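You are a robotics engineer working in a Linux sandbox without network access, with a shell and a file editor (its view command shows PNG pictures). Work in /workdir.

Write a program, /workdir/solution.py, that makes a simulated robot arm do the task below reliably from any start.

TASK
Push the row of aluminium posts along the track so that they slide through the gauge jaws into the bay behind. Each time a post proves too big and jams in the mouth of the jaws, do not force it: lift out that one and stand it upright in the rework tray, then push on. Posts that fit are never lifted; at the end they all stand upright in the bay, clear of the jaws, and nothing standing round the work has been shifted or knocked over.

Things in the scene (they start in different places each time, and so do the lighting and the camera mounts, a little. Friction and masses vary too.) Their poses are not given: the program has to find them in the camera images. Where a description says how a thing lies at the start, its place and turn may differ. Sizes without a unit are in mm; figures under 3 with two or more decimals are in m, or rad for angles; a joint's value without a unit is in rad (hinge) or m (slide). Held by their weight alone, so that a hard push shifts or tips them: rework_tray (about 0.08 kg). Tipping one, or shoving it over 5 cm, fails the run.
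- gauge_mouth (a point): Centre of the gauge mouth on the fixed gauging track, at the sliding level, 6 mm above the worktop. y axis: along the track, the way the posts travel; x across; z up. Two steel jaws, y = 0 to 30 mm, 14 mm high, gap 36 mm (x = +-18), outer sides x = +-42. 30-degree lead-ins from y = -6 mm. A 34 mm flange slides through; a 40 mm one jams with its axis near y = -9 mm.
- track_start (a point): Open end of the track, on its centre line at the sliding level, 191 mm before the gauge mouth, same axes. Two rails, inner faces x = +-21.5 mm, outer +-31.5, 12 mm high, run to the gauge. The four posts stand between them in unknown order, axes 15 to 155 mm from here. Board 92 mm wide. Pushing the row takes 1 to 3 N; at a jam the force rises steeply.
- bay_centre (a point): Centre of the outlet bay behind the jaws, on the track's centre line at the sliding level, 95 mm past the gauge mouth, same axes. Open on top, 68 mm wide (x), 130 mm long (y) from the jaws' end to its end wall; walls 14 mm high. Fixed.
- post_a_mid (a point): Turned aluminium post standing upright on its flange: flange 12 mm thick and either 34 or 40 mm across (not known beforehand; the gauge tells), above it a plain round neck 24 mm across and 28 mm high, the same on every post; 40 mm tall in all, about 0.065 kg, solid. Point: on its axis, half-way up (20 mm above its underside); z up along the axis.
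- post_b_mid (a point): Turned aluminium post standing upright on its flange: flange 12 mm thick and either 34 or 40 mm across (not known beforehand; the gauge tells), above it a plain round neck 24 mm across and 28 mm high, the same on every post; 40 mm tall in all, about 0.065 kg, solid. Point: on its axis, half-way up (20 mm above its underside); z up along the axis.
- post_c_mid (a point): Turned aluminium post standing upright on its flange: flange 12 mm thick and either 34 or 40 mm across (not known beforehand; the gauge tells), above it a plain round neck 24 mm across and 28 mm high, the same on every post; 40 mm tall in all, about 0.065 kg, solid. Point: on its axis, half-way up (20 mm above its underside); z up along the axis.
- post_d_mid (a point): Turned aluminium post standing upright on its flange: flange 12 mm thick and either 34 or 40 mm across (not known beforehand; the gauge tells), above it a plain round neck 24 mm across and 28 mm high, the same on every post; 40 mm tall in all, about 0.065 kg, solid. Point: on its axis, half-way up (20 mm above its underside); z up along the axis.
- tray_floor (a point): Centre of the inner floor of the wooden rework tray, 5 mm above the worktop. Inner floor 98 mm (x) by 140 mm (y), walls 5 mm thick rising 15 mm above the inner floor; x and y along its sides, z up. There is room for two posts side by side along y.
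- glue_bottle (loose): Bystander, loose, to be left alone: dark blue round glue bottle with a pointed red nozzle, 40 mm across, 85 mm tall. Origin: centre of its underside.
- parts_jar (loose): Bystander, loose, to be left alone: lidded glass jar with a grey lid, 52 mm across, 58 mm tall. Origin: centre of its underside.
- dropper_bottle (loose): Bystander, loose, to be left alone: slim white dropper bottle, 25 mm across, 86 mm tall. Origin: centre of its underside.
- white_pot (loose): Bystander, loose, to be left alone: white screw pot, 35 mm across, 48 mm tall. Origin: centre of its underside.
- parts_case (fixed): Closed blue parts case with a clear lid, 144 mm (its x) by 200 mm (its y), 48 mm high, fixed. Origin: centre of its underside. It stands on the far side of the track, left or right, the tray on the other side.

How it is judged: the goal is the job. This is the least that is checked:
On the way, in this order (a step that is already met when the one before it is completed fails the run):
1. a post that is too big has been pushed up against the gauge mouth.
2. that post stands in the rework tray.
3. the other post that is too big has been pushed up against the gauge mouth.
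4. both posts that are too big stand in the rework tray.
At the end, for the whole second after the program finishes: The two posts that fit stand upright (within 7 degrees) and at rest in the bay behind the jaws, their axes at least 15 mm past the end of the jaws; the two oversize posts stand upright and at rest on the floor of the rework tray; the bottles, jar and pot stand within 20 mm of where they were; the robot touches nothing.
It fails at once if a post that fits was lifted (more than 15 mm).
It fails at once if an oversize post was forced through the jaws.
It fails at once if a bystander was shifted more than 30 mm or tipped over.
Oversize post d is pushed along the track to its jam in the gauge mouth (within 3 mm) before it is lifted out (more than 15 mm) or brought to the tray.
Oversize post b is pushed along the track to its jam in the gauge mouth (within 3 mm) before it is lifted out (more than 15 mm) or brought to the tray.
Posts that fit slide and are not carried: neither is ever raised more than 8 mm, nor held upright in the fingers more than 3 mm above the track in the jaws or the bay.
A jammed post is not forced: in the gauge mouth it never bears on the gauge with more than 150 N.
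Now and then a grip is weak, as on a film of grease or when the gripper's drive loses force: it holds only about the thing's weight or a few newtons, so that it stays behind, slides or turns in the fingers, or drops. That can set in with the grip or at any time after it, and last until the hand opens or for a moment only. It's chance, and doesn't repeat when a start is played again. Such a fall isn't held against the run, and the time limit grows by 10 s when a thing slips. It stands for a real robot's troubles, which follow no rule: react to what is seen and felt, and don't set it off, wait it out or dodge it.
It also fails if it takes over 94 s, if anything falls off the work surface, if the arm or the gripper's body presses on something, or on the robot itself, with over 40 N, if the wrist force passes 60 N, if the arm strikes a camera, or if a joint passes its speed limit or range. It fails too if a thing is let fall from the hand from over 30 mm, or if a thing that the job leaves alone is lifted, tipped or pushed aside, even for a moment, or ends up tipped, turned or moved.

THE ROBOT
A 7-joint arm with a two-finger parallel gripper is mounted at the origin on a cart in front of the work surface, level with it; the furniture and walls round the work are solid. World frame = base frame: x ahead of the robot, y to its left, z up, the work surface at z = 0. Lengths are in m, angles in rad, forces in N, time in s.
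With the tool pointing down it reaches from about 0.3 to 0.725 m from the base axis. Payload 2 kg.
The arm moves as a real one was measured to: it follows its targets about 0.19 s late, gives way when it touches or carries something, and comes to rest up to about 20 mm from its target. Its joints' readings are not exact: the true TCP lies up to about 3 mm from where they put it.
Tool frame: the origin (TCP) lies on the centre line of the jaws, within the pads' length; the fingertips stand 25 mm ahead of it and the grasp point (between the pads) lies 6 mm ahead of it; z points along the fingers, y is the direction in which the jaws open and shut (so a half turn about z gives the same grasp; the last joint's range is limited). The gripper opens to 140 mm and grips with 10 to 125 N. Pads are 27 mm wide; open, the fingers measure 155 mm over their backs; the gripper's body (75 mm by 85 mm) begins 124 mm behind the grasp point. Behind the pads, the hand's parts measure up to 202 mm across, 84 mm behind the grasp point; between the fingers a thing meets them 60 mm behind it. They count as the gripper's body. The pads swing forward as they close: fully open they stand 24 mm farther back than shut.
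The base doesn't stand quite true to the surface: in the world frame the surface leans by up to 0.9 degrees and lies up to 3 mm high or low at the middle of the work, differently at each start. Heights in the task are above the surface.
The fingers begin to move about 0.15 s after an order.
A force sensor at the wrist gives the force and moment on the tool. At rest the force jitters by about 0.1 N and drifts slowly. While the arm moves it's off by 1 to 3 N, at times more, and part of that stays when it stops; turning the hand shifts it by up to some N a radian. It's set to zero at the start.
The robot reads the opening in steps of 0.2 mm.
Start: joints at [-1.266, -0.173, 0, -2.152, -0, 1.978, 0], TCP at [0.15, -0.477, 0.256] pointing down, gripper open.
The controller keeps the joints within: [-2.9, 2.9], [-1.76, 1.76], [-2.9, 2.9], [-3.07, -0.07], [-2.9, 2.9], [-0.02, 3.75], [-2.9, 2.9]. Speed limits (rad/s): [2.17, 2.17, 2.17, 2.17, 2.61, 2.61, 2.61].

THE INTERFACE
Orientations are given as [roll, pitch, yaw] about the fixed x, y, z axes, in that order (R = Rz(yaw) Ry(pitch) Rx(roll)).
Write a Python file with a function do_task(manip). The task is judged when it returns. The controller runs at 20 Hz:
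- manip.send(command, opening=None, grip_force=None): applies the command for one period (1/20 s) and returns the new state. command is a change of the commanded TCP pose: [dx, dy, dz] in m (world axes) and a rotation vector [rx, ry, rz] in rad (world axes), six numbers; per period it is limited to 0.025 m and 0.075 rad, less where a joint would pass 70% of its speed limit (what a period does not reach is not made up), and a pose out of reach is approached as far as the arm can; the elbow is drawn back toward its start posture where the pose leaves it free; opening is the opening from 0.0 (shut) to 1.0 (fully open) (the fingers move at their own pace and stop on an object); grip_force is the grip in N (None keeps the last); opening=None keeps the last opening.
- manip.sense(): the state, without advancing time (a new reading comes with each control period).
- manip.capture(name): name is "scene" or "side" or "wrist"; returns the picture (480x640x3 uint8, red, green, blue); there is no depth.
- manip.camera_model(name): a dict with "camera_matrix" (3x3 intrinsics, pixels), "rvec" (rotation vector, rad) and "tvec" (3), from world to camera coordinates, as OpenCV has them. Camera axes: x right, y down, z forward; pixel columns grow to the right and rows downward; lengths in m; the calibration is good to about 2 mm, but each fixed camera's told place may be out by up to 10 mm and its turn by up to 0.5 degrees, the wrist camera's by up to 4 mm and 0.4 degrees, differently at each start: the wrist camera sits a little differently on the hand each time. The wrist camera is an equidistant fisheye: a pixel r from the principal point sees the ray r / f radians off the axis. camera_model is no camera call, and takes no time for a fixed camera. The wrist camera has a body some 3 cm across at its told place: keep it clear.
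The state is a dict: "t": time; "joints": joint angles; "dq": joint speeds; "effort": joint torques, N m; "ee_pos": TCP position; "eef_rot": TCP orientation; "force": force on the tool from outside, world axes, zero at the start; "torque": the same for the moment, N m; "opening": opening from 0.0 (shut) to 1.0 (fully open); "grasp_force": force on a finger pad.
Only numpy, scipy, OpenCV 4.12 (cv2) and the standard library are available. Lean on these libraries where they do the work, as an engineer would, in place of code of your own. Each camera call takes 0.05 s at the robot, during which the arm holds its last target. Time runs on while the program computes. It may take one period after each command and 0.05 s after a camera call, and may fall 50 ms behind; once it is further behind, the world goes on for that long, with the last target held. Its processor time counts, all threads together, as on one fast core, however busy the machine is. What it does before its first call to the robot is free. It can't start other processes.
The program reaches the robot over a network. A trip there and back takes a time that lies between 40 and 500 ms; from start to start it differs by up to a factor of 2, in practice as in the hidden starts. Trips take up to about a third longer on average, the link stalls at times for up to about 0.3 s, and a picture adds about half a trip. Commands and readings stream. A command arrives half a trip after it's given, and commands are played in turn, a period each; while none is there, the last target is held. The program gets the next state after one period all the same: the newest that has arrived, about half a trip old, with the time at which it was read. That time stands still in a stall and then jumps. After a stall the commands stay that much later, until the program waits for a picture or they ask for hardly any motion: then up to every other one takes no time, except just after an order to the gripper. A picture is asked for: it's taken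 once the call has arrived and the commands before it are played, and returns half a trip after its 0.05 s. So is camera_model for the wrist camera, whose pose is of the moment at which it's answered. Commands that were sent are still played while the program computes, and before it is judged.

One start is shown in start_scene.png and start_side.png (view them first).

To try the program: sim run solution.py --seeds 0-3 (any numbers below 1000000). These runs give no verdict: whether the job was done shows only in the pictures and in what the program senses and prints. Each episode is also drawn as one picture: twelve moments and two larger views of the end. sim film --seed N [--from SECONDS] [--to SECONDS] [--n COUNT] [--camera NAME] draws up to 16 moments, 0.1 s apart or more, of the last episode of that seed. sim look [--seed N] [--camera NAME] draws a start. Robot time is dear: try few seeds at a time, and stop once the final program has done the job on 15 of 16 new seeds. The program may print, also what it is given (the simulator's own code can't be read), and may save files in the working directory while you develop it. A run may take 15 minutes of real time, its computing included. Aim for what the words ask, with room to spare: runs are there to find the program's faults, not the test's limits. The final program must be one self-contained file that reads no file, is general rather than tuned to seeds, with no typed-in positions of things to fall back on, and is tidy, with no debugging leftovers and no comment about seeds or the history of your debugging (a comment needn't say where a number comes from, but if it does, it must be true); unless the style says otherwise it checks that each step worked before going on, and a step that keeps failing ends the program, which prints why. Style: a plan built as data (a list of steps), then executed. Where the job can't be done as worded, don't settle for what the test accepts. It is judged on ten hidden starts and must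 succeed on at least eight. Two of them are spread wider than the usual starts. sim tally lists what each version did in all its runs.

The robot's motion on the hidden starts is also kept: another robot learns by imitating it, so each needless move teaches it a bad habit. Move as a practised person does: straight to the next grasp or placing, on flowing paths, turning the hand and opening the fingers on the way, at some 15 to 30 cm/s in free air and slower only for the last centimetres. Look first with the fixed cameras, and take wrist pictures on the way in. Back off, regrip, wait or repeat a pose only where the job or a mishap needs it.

View /workdir/start_scene.png

View /workdir/start_side.png

```bash
cd /workdir; ls -la; sim --help; sim run --help; sim look --help; sim film --help; nproc; python -V
```

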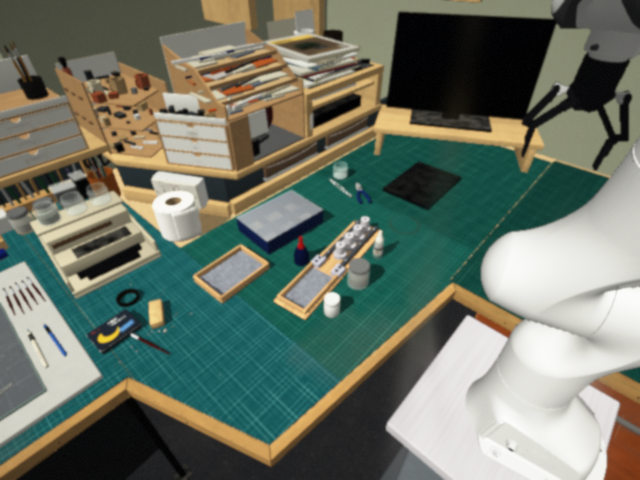

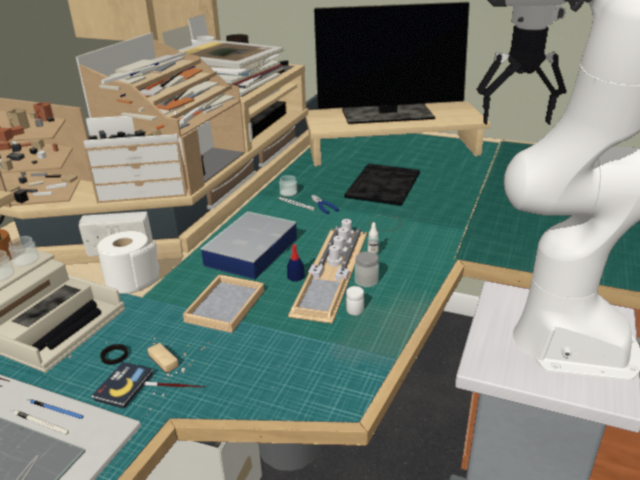

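```text
total 852
drwxr-xr-x  3 agent agent   4096 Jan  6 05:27 .
drwxr-xr-x 23 root  root    4096 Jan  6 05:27 ..
drwxr-xr-x  2 agent agent   4096 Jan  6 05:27 pics
-rw-r--r--  1 agent agent 449440 Jan  1  1970 start_scene.png
-rw-r--r--  1 agent agent 406681 Jan  1  1970 start_side.png
usage: sim [-h] {run,look,film,tally} ...

positional arguments:
  {run,look,film,tally}

options:
  -h, --help            show this help message and exit
usage: sim run [-h] [--seeds SEEDS] [--film] program

positional arguments:
  program

options:
  -h, --help     show this help message and exit
  --seeds SEEDS
  --film
usage: sim look [-h] [--seed SEED] [--camera CAMERA]

options:
  -h, --help       show this help message and exit
  --seed SEED
  --camera CAMERA
usage: sim film [-h] [--seed SEED] [--from START] [--to STOP] [--n N]
                [--camera CAMERA]

options:
  -h, --help       show this help message and exit
  --seed SEED
  --from START
  --to STOP
  --n N
  --camera CAMERA
4
Python 3.13.15
```

```bash
cd /workdir; cat > probe0.py <<'E'
import numpy as np, cv2, pickle, os, time
def do_task(manip):
    s=manip.sense(); print(s)
    d={'s':s}
    for n in ['scene','side','wrist']:
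        d[n]=manip.capture(n); d[n+'_m']=manip.camera_model(n); print(n,d[n+'_m'],manip.sense()['t'])
    os.makedirs('data',exist_ok=True)
    k=0
    tag='%d'%(abs(d['scene_m']['tvec'][0])*1e7)
    pickle.dump(d,open('data/start_%s.pkl'%tag,'wb')); print(tag)
E
time sim run probe0.py --seeds 0-7; ls data pics; python -c "import matplotlib" ; pip list 2>/dev/null
```

```text
seed 0: ran (1.73 s)
  peaks (forces smoothed over 0.04 s; joint_speed as a share of its limit): {'wrist_N': 0.06, 'joint_speed': 0.0}
  printed:
    {'t': 0.0, 'joints': array([-1.26601253e+00, -1.73931830e-01,  2.43713675e-05, -2.15483864e+00,
           -5.64878953e-08,  1.97844824e+00,  2.37708536e-05]), 'dq': array([-0.00092334, -0.00010759, -0.00092952, -0.00012043,  0.00023591,
            0.00123072,  0.0002705 ]), 'effort': array([-6.18140363e-02, -2.54480264e+01, -2.27165079e-01,  2.43258895e+01,
            6.47098538e-01,  2.70145358e+00,  8.77286327e-03]), 'ee_pos': array([ 0.14970021, -0.47582602,  0.25498189]), 'eef_rot': array([ 3.14158833e+00,  2.45856978e-03, -1.26601228e+00]), 'force': array([0., 0., 0.]), 'torque': array([-0.00379264, -0.00245322, -0.00570473]), 'grasp_force': 0.0, 'opening': 0.9998857142857142}
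    scene {'camera_matrix': array([[368.41688965,   0.        , 321.71904681],
           [  0.        , 368.41688965, 238.31341026],
           [  0.        ,   0.        ,   1.        ]]), 'rvec': array([ 0.87578578, -2.48046531,  1.08404008]), 'tvec': array([0.31279007, 0.2863282 , 0.65997035])} 0.1
    side {'camera_matrix': array([[596.37068793,   0.        , 323.43849121],
           [  0.        , 596.37068793, 244.58952453],
           [  0.        ,   0.        ,   1.        ]]), 'rvec': array([ 0.48127787, -2.52558399,  1.42886846]), 'tvec': array([0.42773541, 0.1725625 , 1.12098403])} 0.225
    wrist {'camera_matrix': array([[371.64829954,   0.        , 326.53932759],
           [  0.        , 371.64829954, 242.38291933],
           [  0.        ,   0.        ,   1.        ]]), 'rvec': array([-2.88933208, -0.44338652, -0.049622  ]), 'tvec': array([-0.00219265, -0.51428882,  0.34967418])} 0.4083
    3127900
seed 1: ran (1.87 s)
  peaks (forces smoothed over 0.04 s; joint_speed as a share of its limit): {'wrist_N': 0.06, 'joint_speed': 0.0}
  printed:
    {'t': 0.0, 'joints': array([-1.26599737e+00, -1.73926444e-01,  2.83488271e-06, -2.15486012e+00,
            4.26547034e-06,  1.97848775e+00, -6.29588858e-06]), 'dq': array([-0.00066639,  0.00023631,  0.00076866,  0.00078452,  0.00053109,
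            0.00108192,  0.00026416]), 'effort': array([ 3.12892711e-01, -2.55875033e+01,  2.13312636e-01,  2.43043206e+01,
            6.65363614e-01,  2.69119061e+00,  7.42125736e-03]), 'ee_pos': array([ 0.14969984, -0.47583012,  0.2549725 ]), 'eef_rot': array([-3.14158922e+00,  2.44592320e-03, -1.26598998e+00]), 'force': array([0., 0., 0.]), 'torque': array([ 0.00562949, -0.01288001,  0.00381068]), 'grasp_force': 0.0, 'opening': 0.9998857142857142}
    scene {'camera_matrix': array([[368.41688965,   0.        , 321.71904681],
           [  0.        , 368.41688965, 238.31341026],
           [  0.        ,   0.        ,   1.        ]]), 'rvec': array([ 0.96354253, -2.44924244,  1.08729961]), 'tvec': array([0.34675437, 0.3024123 , 0.65136172])} 0.125
    side {'camera_matrix': array([[596.37068793,   0.        , 323.43849121],
           [  0.        , 596.37068793, 244.58952453],
           [  0.        ,   0.        ,   1.        ]]), 'rvec': array([ 0.47758312, -2.55751677,  1.43278731]), 'tvec': array([0.42509743, 0.1755861 , 1.14357675])} 0.2833
    wrist {'camera_matrix': array([[371.64829954,   0.        , 326.53932759],
           [  0.        , 371.64829954, 242.38291933],
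           [  0.        ,   0.        ,   1.        ]]), 'rvec': array([-2.88933049, -0.44338581, -0.04962233]), 'tvec': array([-0.00219154, -0.51428669,  0.34967306])} 0.5417
    3467543
seed 2: ran (1.77 s)
  peaks (forces smoothed over 0.04 s; joint_speed as a share of its limit): {'wrist_N': 0.06, 'joint_speed': 0.0}
  printed:
    {'t': 0.0, 'joints': array([-1.26597682e+00, -1.73915256e-01,  1.28098001e-05, -2.15483884e+00,
           -1.24326008e-05,  1.97850130e+00,  3.93730754e-06]), 'dq': array([ 5.19305342e-04,  9.76621592e-05, -9.95066415e-05, -4.75397256e-04,
            3.82209254e-04,  1.78599516e-04, -1.46095384e-04]), 'effort': array([-1.50031237e-01, -2.54153868e+01, -3.36690229e-01,  2.43312889e+01,
            6.45781281e-01,  2.70450756e+00,  2.23820826e-03]), 'ee_pos': array([ 0.1497136 , -0.47583851,  0.25497815]), 'eef_rot': array([ 3.14157903e+00,  2.42228693e-03, -1.26596321e+00]), 'force': array([0., 0., 0.]), 'torque': array([ 0.00141777,  0.00739658, -0.00402846]), 'grasp_force': 0.0, 'opening': 0.9998857142857142}
    scene {'camera_matrix': array([[368.41688965,   0.        , 321.71904681],
           [  0.        , 368.41688965, 238.31341026],
           [  0.        ,   0.        ,   1.        ]]), 'rvec': array([ 0.93650349, -2.45885522,  1.07756333]), 'tvec': array([0.31021241, 0.29266744, 0.65998919])} 0.1167
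    side {'camera_matrix': array([[596.37068793,   0.        , 323.43849121],
           [  0.        , 596.37068793, 244.58952453],
           [  0.        ,   0.        ,   1.        ]]), 'rvec': array([ 0.47353878, -2.52563466,  1.39977469]), 'tvec': array([0.46507775, 0.16919088, 1.11954557])} 0.25
    wrist {'camera_matrix': array([[371.64829954,   0.        , 326.53932759],
           [  0.        , 371.64829954, 242.38291933],
           [  0.        ,   0.        ,   1.        ]]), 'rvec': array([-2.88933214, -0.44338636, -0.04962194]), 'tvec': array([-0.00218909, -0.51428592,  0.34966953])} 0.45
    3102124
seed 3: ran (1.71 s)
  peaks (forces smoothed over 0.04 s; joint_speed as a share of its limit): {'wrist_N': 0.07, 'joint_speed': 0.0}
  printed:
    {'t': 0.0, 'joints': array([-1.26599153e+00, -1.73933860e-01,  1.23424391e-05, -2.15485193e+00,
            2.48586397e-05,  1.97847971e+00,  8.61771722e-06]), 'dq': array([-2.04180223e-05,  1.80547863e-04, -8.04421367e-04, -4.89948073e-04,
           -3.15855071e-04, -7.26200209e-04, -1.12779507e-04]), 'effort': array([-3.88486614e-01, -2.56847418e+01, -6.24620949e-01,  2.42726573e+01,
            6.33068021e-01,  2.68589251e+00,  1.09364320e-02]), 'ee_pos': array([ 0.14971252, -0.47582745,  0.25497937]), 'eef_rot': array([-3.14157201e+00,  2.43836046e-03, -1.26599785e+00]), 'force': array([0., 0., 0.]), 'torque': array([-0.00374667, -0.00520855, -0.00796477]), 'grasp_force': 0.0, 'opening': 0.9998857142857142}
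    scene {'camera_matrix': array([[368.41688965,   0.        , 321.71904681],
           [  0.        , 368.41688965, 238.31341026],
           [  0.        ,   0.        ,   1.        ]]), 'rvec': array([ 0.96933883, -2.43273577,  1.09984344]), 'tvec': array([0.32111432, 0.30132764, 0.65583143])} 0.0917
    side {'camera_matrix': array([[596.37068793,   0.        , 323.43849121],
           [  0.        , 596.37068793, 244.58952453],
           [  0.        ,   0.        ,   1.        ]]), 'rvec': array([ 0.54819274, -2.51554013,  1.42573166]), 'tvec': array([0.4358532 , 0.18260826, 1.11983674])} 0.225
    wrist {'camera_matrix': array([[371.64829954,   0.        , 326.53932759],
           [  0.        , 371.64829954, 242.38291933],
           [  0.        ,   0.        ,   1.        ]]), 'rvec': array([-2.8893258 , -0.44340742, -0.04962124]), 'tvec': array([-0.00219068, -0.51428514,  0.34967441])} 0.3917
    3211143
seed 4: ran (1.82 s)
  peaks (forces smoothed over 0.04 s; joint_speed as a share of its limit): {'wrist_N': 0.05, 'joint_speed': 0.0}
  printed:
    {'t': 0.0, 'joints': array([-1.26599390e+00, -1.73930399e-01,  8.44442819e-06, -2.15483924e+00,
            7.40547718e-06,  1.97847887e+00, -2.44639155e-05]), 'dq': array([-2.32239117e-04, -1.11283044e-03, -1.62683846e-04, -4.17493261e-04,
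            5.64086802e-04, -7.47456164e-05, -1.50028615e-04]), 'effort': array([ 2.42611928e-01, -2.56808001e+01,  1.19874014e-01,  2.42835210e+01,
            6.54795283e-01,  2.69099609e+00, -6.92687978e-04]), 'ee_pos': array([ 0.14970659, -0.47583412,  0.25498356]), 'eef_rot': array([-3.14158726e+00,  2.42997328e-03, -1.26596406e+00]), 'force': array([0., 0., 0.]), 'torque': array([ 0.0147939 , -0.0106256 ,  0.01588696]), 'grasp_force': 0.0, 'opening': 0.9998857142857142}
    scene {'camera_matrix': array([[368.41688965,   0.        , 321.71904681],
           [  0.        , 368.41688965, 238.31341026],
           [  0.        ,   0.        ,   1.        ]]), 'rvec': array([ 0.95309574, -2.47344022,  1.09567064]), 'tvec': array([0.33017072, 0.30826754, 0.68679522])} 0.125
    side {'camera_matrix': array([[596.37068793,   0.        , 323.43849121],
           [  0.        , 596.37068793, 244.58952453],
           [  0.        ,   0.        ,   1.        ]]), 'rvec': array([ 0.55462198, -2.52693775,  1.45209112]), 'tvec': array([0.43471939, 0.21221246, 1.13410292])} 0.2667
    wrist {'camera_matrix': array([[371.64829954,   0.        , 326.53932759],
           [  0.        , 371.64829954, 242.38291933],
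           [  0.        ,   0.        ,   1.        ]]), 'rvec': array([-2.88932914, -0.44338553, -0.04962252]), 'tvec': array([-0.00219183, -0.5142869 ,  0.34967295])} 0.4917
    3301707
seed 5: ran (2.05 s)
  peaks (forces smoothed over 0.04 s; joint_speed as a share of its limit): {'wrist_N': 0.05, 'joint_speed': 0.0}
  printed:
    {'t': 0.0, 'joints': array([-1.26599044e+00, -1.73925924e-01,  4.43594814e-06, -2.15486033e+00,
            1.03984363e-05,  1.97846244e+00, -2.92659769e-05]), 'dq': array([-0.00058359, -0.00060377,  0.00014789, -0.00049931,  0.00017702,
           -0.00042105, -0.00032251]), 'effort': array([-9.62739854e-02, -2.53278105e+01, -2.71472757e-01,  2.43396768e+01,
            6.44537989e-01,  2.71047276e+00,  1.15804229e-02]), 'ee_pos': array([ 0.1497029 , -0.47582037,  0.25496994]), 'eef_rot': array([-3.14158381e+00,  2.47196685e-03, -1.26596093e+00]), 'force': array([0., 0., 0.]), 'torque': array([-0.00125025,  0.00334654,  0.00536453]), 'grasp_force': 0.0, 'opening': 0.9998857142857142}
    scene {'camera_matrix': array([[368.41688965,   0.        , 321.71904681],
           [  0.        , 368.41688965, 238.31341026],
           [  0.        ,   0.        ,   1.        ]]), 'rvec': array([ 0.93498129, -2.41748921,  1.11277199]), 'tvec': array([0.34713677, 0.31233671, 0.64791368])} 0.1167
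    side {'camera_matrix': array([[596.37068793,   0.        , 323.43849121],
           [  0.        , 596.37068793, 244.58952453],
           [  0.        ,   0.        ,   1.        ]]), 'rvec': array([ 0.45980683, -2.55044548,  1.39354355]), 'tvec': array([0.44555382, 0.15494788, 1.11869862])} 0.4833
    wrist {'camera_matrix': array([[371.64829954,   0.        , 326.53932759],
           [  0.        , 371.64829954, 242.38291933],
           [  0.        ,   0.        ,   1.        ]]), 'rvec': array([-2.88933249, -0.44338634, -0.04962183]), 'tvec': array([-0.0021897 , -0.51428742,  0.34966988])} 0.7167
    3471367
seed 6: ran (1.76 s)
  peaks (forces smoothed over 0.04 s; joint_speed as a share of its limit): {'wrist_N': 0.04, 'joint_speed': 0.0}
  printed:
    {'t': 0.0, 'joints': array([-1.26601383e+00, -1.73939933e-01,  3.90173243e-06, -2.15485117e+00,
           -1.74946175e-05,  1.97849733e+00, -2.66493997e-06]), 'dq': array([ 1.24580270e-04, -4.54180842e-04, -1.63680940e-04,  3.15675315e-04,
            3.12664164e-04, -4.78229607e-04, -2.59161557e-05]), 'effort': array([ 2.47428303e-01, -2.55090820e+01,  1.26766544e-01,  2.43134193e+01,
            6.52670094e-01,  2.69910811e+00,  3.32424333e-03]), 'ee_pos': array([ 0.14968935, -0.47584159,  0.25498429]), 'eef_rot': array([ 3.14157594e+00,  2.41390485e-03, -1.26600038e+00]), 'force': array([0., 0., 0.]), 'torque': array([0.00650849, 0.00236851, 0.00301868]), 'grasp_force': 0.0, 'opening': 0.9998857142857142}
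    scene {'camera_matrix': array([[368.41688965,   0.        , 321.71904681],
           [  0.        , 368.41688965, 238.31341026],
           [  0.        ,   0.        ,   1.        ]]), 'rvec': array([ 0.90722649, -2.4668984 ,  1.0928796 ]), 'tvec': array([0.35313596, 0.30972298, 0.68083282])} 0.0917
    side {'camera_matrix': array([[596.37068793,   0.        , 323.43849121],
           [  0.        , 596.37068793, 244.58952453],
           [  0.        ,   0.        ,   1.        ]]), 'rvec': array([ 0.5223013 , -2.54482671,  1.40541052]), 'tvec': array([0.43822772, 0.17837878, 1.13584146])} 0.2667
    wrist {'camera_matrix': array([[371.64829954,   0.        , 326.53932759],
           [  0.        , 371.64829954, 242.38291933],
           [  0.        ,   0.        ,   1.        ]]), 'rvec': array([-2.88933168, -0.44338607, -0.049622  ]), 'tvec': array([-0.00219159, -0.51428722,  0.34967326])} 0.4333
    3531359
seed 7: ran (1.82 s)
  peaks (forces smoothed over 0.04 s; joint_speed as a share of its limit): {'wrist_N': 0.06, 'joint_speed': 0.0}
  printed:
    {'t': 0.0, 'joints': array([-1.26600822e+00, -1.73913978e-01,  6.84389420e-07, -2.15486960e+00,
            7.57866964e-06,  1.97846581e+00, -3.53117444e-06]), 'dq': array([-0.00012375,  0.00033781,  0.00055712, -0.00041793,  0.00016105,
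            0.0004268 , -0.00036585]), 'effort': array([-2.58180517e-01, -2.54081547e+01, -4.82724148e-01,  2.43394724e+01,
            6.37730063e-01,  2.69824453e+00,  9.88941556e-03]), 'ee_pos': array([ 0.14969094, -0.47582039,  0.25495989]), 'eef_rot': array([-3.14158581e+00,  2.48981011e-03, -1.26600702e+00]), 'force': array([0., 0., 0.]), 'torque': array([-0.00794474,  0.00532047,  0.01441349]), 'grasp_force': 0.0, 'opening': 0.9998857142857142}
    scene {'camera_matrix': array([[368.41688965,   0.        , 321.71904681],
           [  0.        , 368.41688965, 238.31341026],
           [  0.        ,   0.        ,   1.        ]]), 'rvec': array([ 0.91989933, -2.41181573,  1.11968287]), 'tvec': array([0.31574645, 0.30734413, 0.64448688])} 0.125
    side {'camera_matrix': array([[596.37068793,   0.        , 323.43849121],
           [  0.        , 596.37068793, 244.58952453],
           [  0.        ,   0.        ,   1.        ]]), 'rvec': array([ 0.53759384, -2.51482202,  1.43223811]), 'tvec': array([0.42852821, 0.19385375, 1.09744411])} 0.2667
    wrist {'camera_matrix': array([[371.64829954,   0.        , 326.53932759],
           [  0.        , 371.64829954, 242.38291933],
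           [  0.        ,   0.        ,   1.        ]]), 'rvec': array([-2.88933246, -0.44338666, -0.04962199]), 'tvec': array([-0.00219106, -0.51428883,  0.34967069])} 0.4917
    3157464
8 run
data:
start_3102124.pkl
start_3127900.pkl
start_3157464.pkl
start_3211143.pkl
start_3301707.pkl
start_3467543.pkl
start_3471367.pkl
start_3531359.pkl

pics:

real	0m13.693s
user	0m0.028s
sys	0m0.007s
Traceback (most recent call last):
  File "<string>", line 1, in <module>
    import matplotlib
ModuleNotFoundError: No module named 'matplotlib'
```

```bash
cd /workdir; cat > v.py <<'E'
import pickle,cv2,numpy as np,glob
tags=['3127900','3467543','3102124','3211143','3301707','3471367','3531359','3157464']
for n in ['side','scene']:
  ims=[]
  for t in tags:
    d=pickle.load(open(f'data/start_{t}.pkl','rb'))
    im=d[n][:,:,::-1]
    ims.append(cv2.resize(im[170:370,170:430],None,fx=2,fy=2,interpolation=cv2.INTER_CUBIC))
    m=d[n+'_m'];R=cv2.Rodrigues(m['rvec'])[0];print(n,-R.T@m['tvec'])
  cv2.imwrite(f'{n}_all.png',np.vstack([np.hstack(ims[:4]),np.hstack(ims[4:])]))
cv2.imwrite('w.png',d['wrist'][:,:,::-1])
from scipy.spatial.transform import Rotation as Ro
m=d['wrist_m'];R=cv2.Rodrigues(m['rvec'])[0];c=-R.T@m['tvec']
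Rt=Ro.from_euler('xyz',d['s']['eef_rot']).as_matrix()
print(Rt.T@(c-d['s']['ee_pos']),Rt.T@R.T)
E
python v.py; ls pics
```

View /workdir/side_all.png

View /workdir/scene_all.png

View /workdir/w.png

```text
side [0.06003422 0.9668412  0.7286663 ]
side [0.08677362 0.9780746  0.74508154]
side [0.08177168 0.96716301 0.74579774]
side [0.04848366 0.97104679 0.72942825]
side [0.0729352  0.97932645 0.74552309]
side [0.08650124 0.95740373 0.74155869]
side [0.06907609 0.96962483 0.75435702]
side [0.05560918 0.94733537 0.72461204]
scene [0.04011092 0.41665056 0.66345743]
scene [0.06600988 0.44226499 0.66030921]
scene [0.03224096 0.41819809 0.6644867 ]
scene [0.03499511 0.43481701 0.65858722]
scene [0.05694202 0.44908224 0.68615742]
scene [0.04893164 0.44386718 0.66214644]
scene [0.06594791 0.45162342 0.68982158]
scene [0.02034483 0.42418378 0.65511357]
[-0.07400792 -0.00194175 -0.19860241] [[ 2.12632334e-04  9.75211094e-01  2.21276471e-01]
 [-9.99999919e-01  2.83083911e-04 -2.86674195e-04]
 [-3.42207664e-04 -2.21276392e-01  9.75211075e-01]]
```

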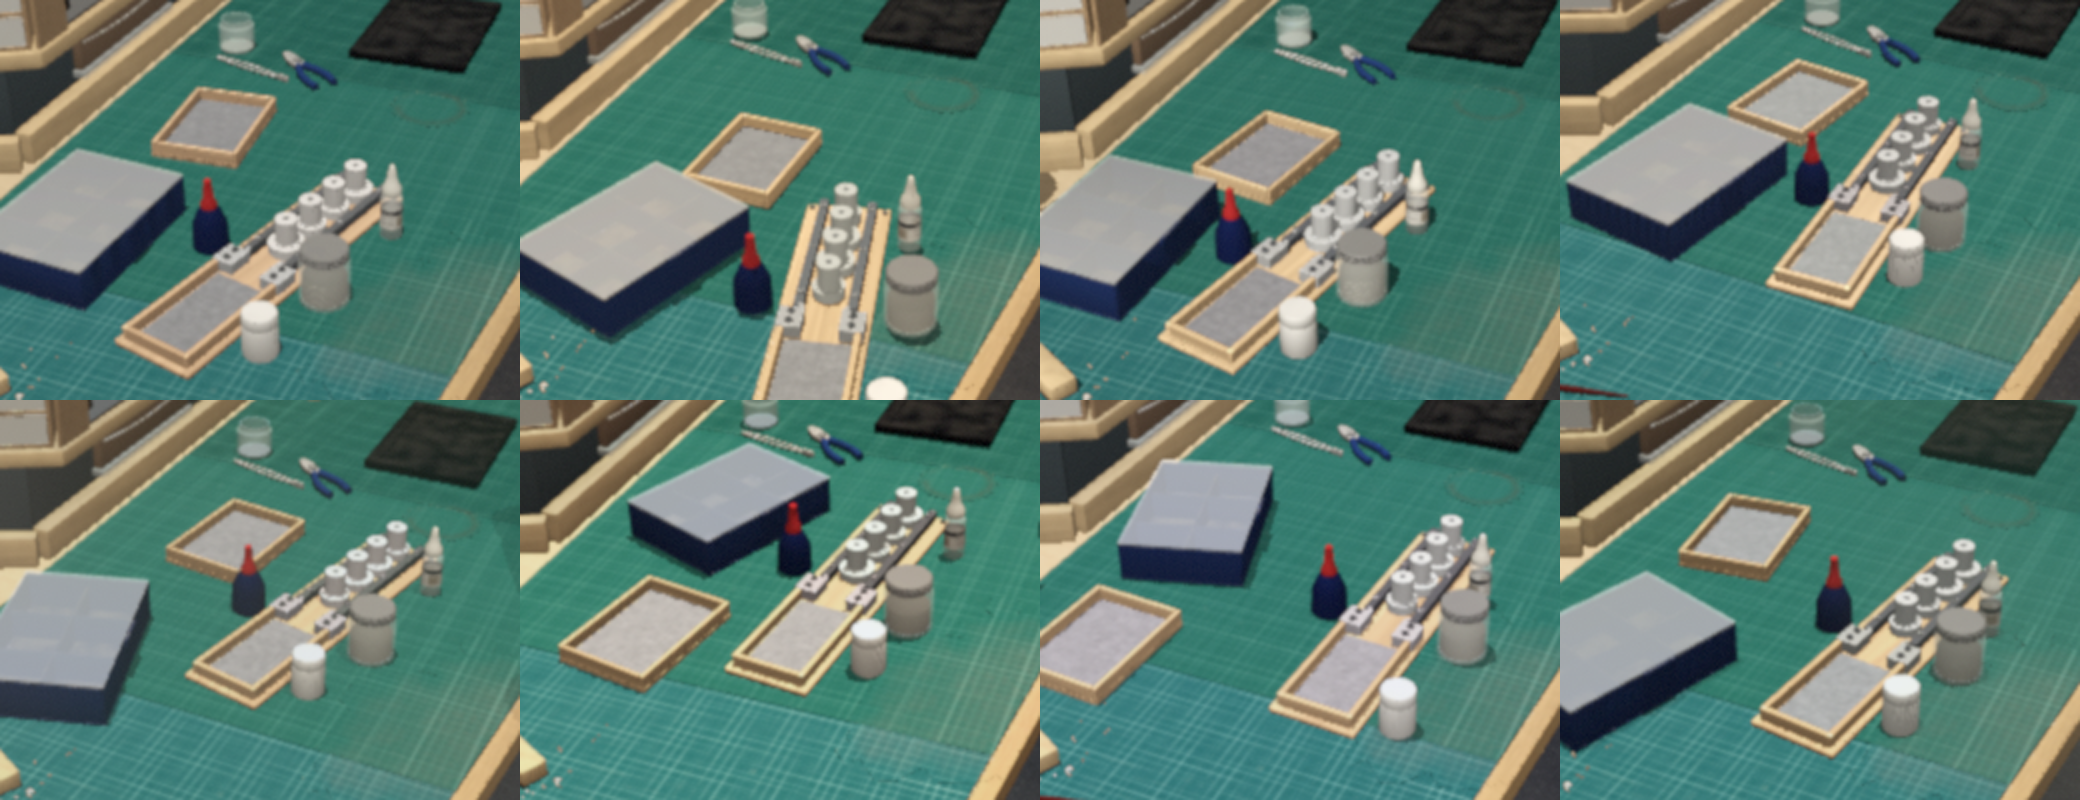

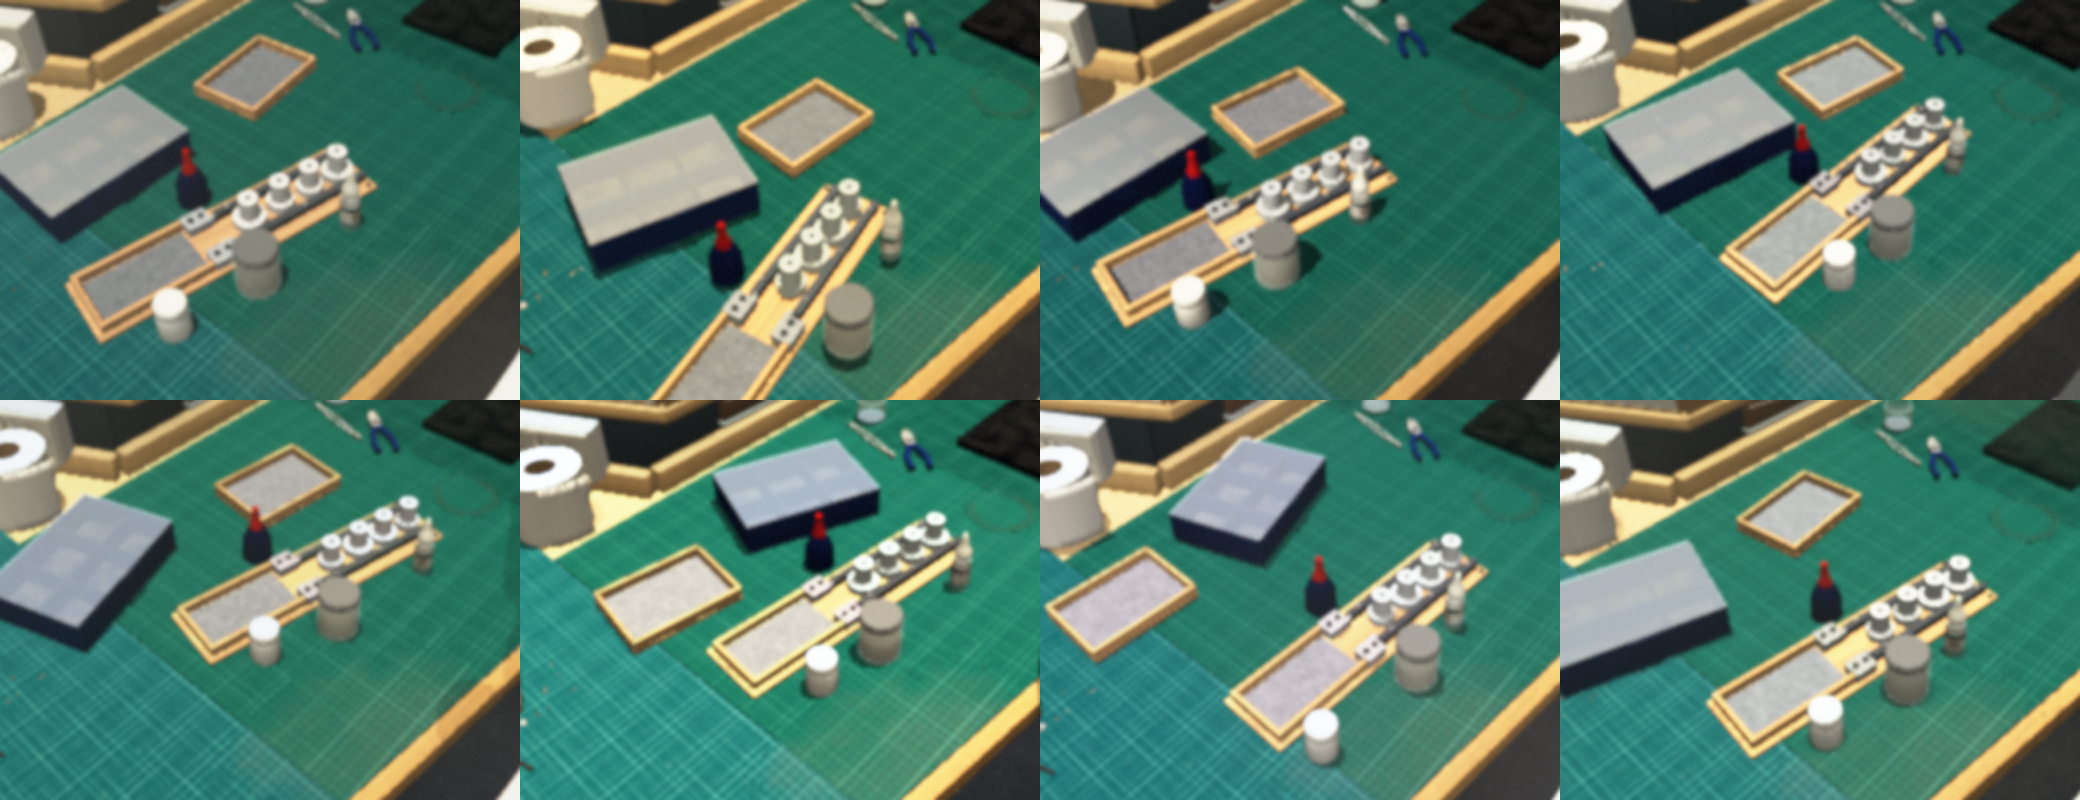

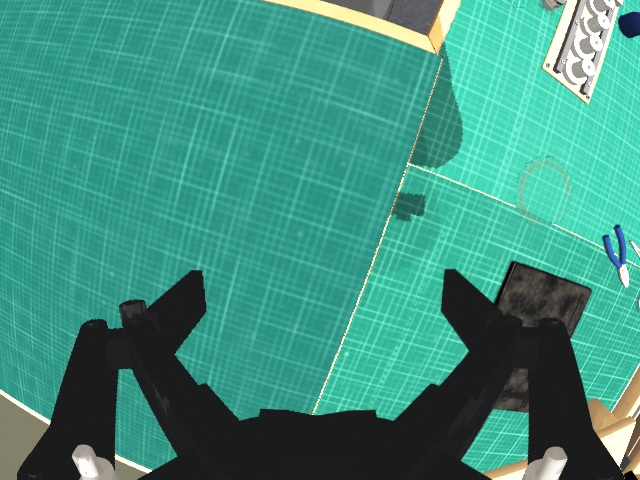

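```bash
cd /workdir; cat > v2.py <<'E'
import pickle,cv2,numpy as np,glob
tags=['3127900','3467543','3102124','3211143','3301707','3471367','3531359','3157464']
def ortho(im,m,z,res=0.00125):
    xs=np.arange(0.85,0.25,-res); ys=np.arange(0.4,-0.4,-res)
    X,Y=np.meshgrid(xs,ys,indexing='ij'); P=np.stack([X,Y,X*0+z],-1)
    R=cv2.Rodrigues(m['rvec'])[0]; C=P@R.T+m['tvec']; K=m['camera_matrix']
    u=(C[...,0]/C[...,2]*K[0,0]+K[0,2]).astype('f');v=(C[...,1]/C[...,2]*K[0,0]+K[1,2]).astype('f')
    return cv2.remap(im,u,v,cv2.INTER_LINEAR)
for n in ['side','scene']:
  ims=[]
  for t in tags:
    d=pickle.load(open(f'data/start_{t}.pkl','rb'))
    o=ortho(d[n][:,:,::-1].copy(),d[n+'_m'],0.012)
    for k in range(0,640,80): o[::4,k]=255
    for k in range(40,480,80): o[k,::4]=255
    ims.append(o)
  ims.append(o*0)
  cv2.imwrite(f'{n}_all.png',np.vstack([np.hstack(ims[i:i+3]) for i in (0,3,6)]))
E
python v2.py
```

View /workdir/scene_all.png

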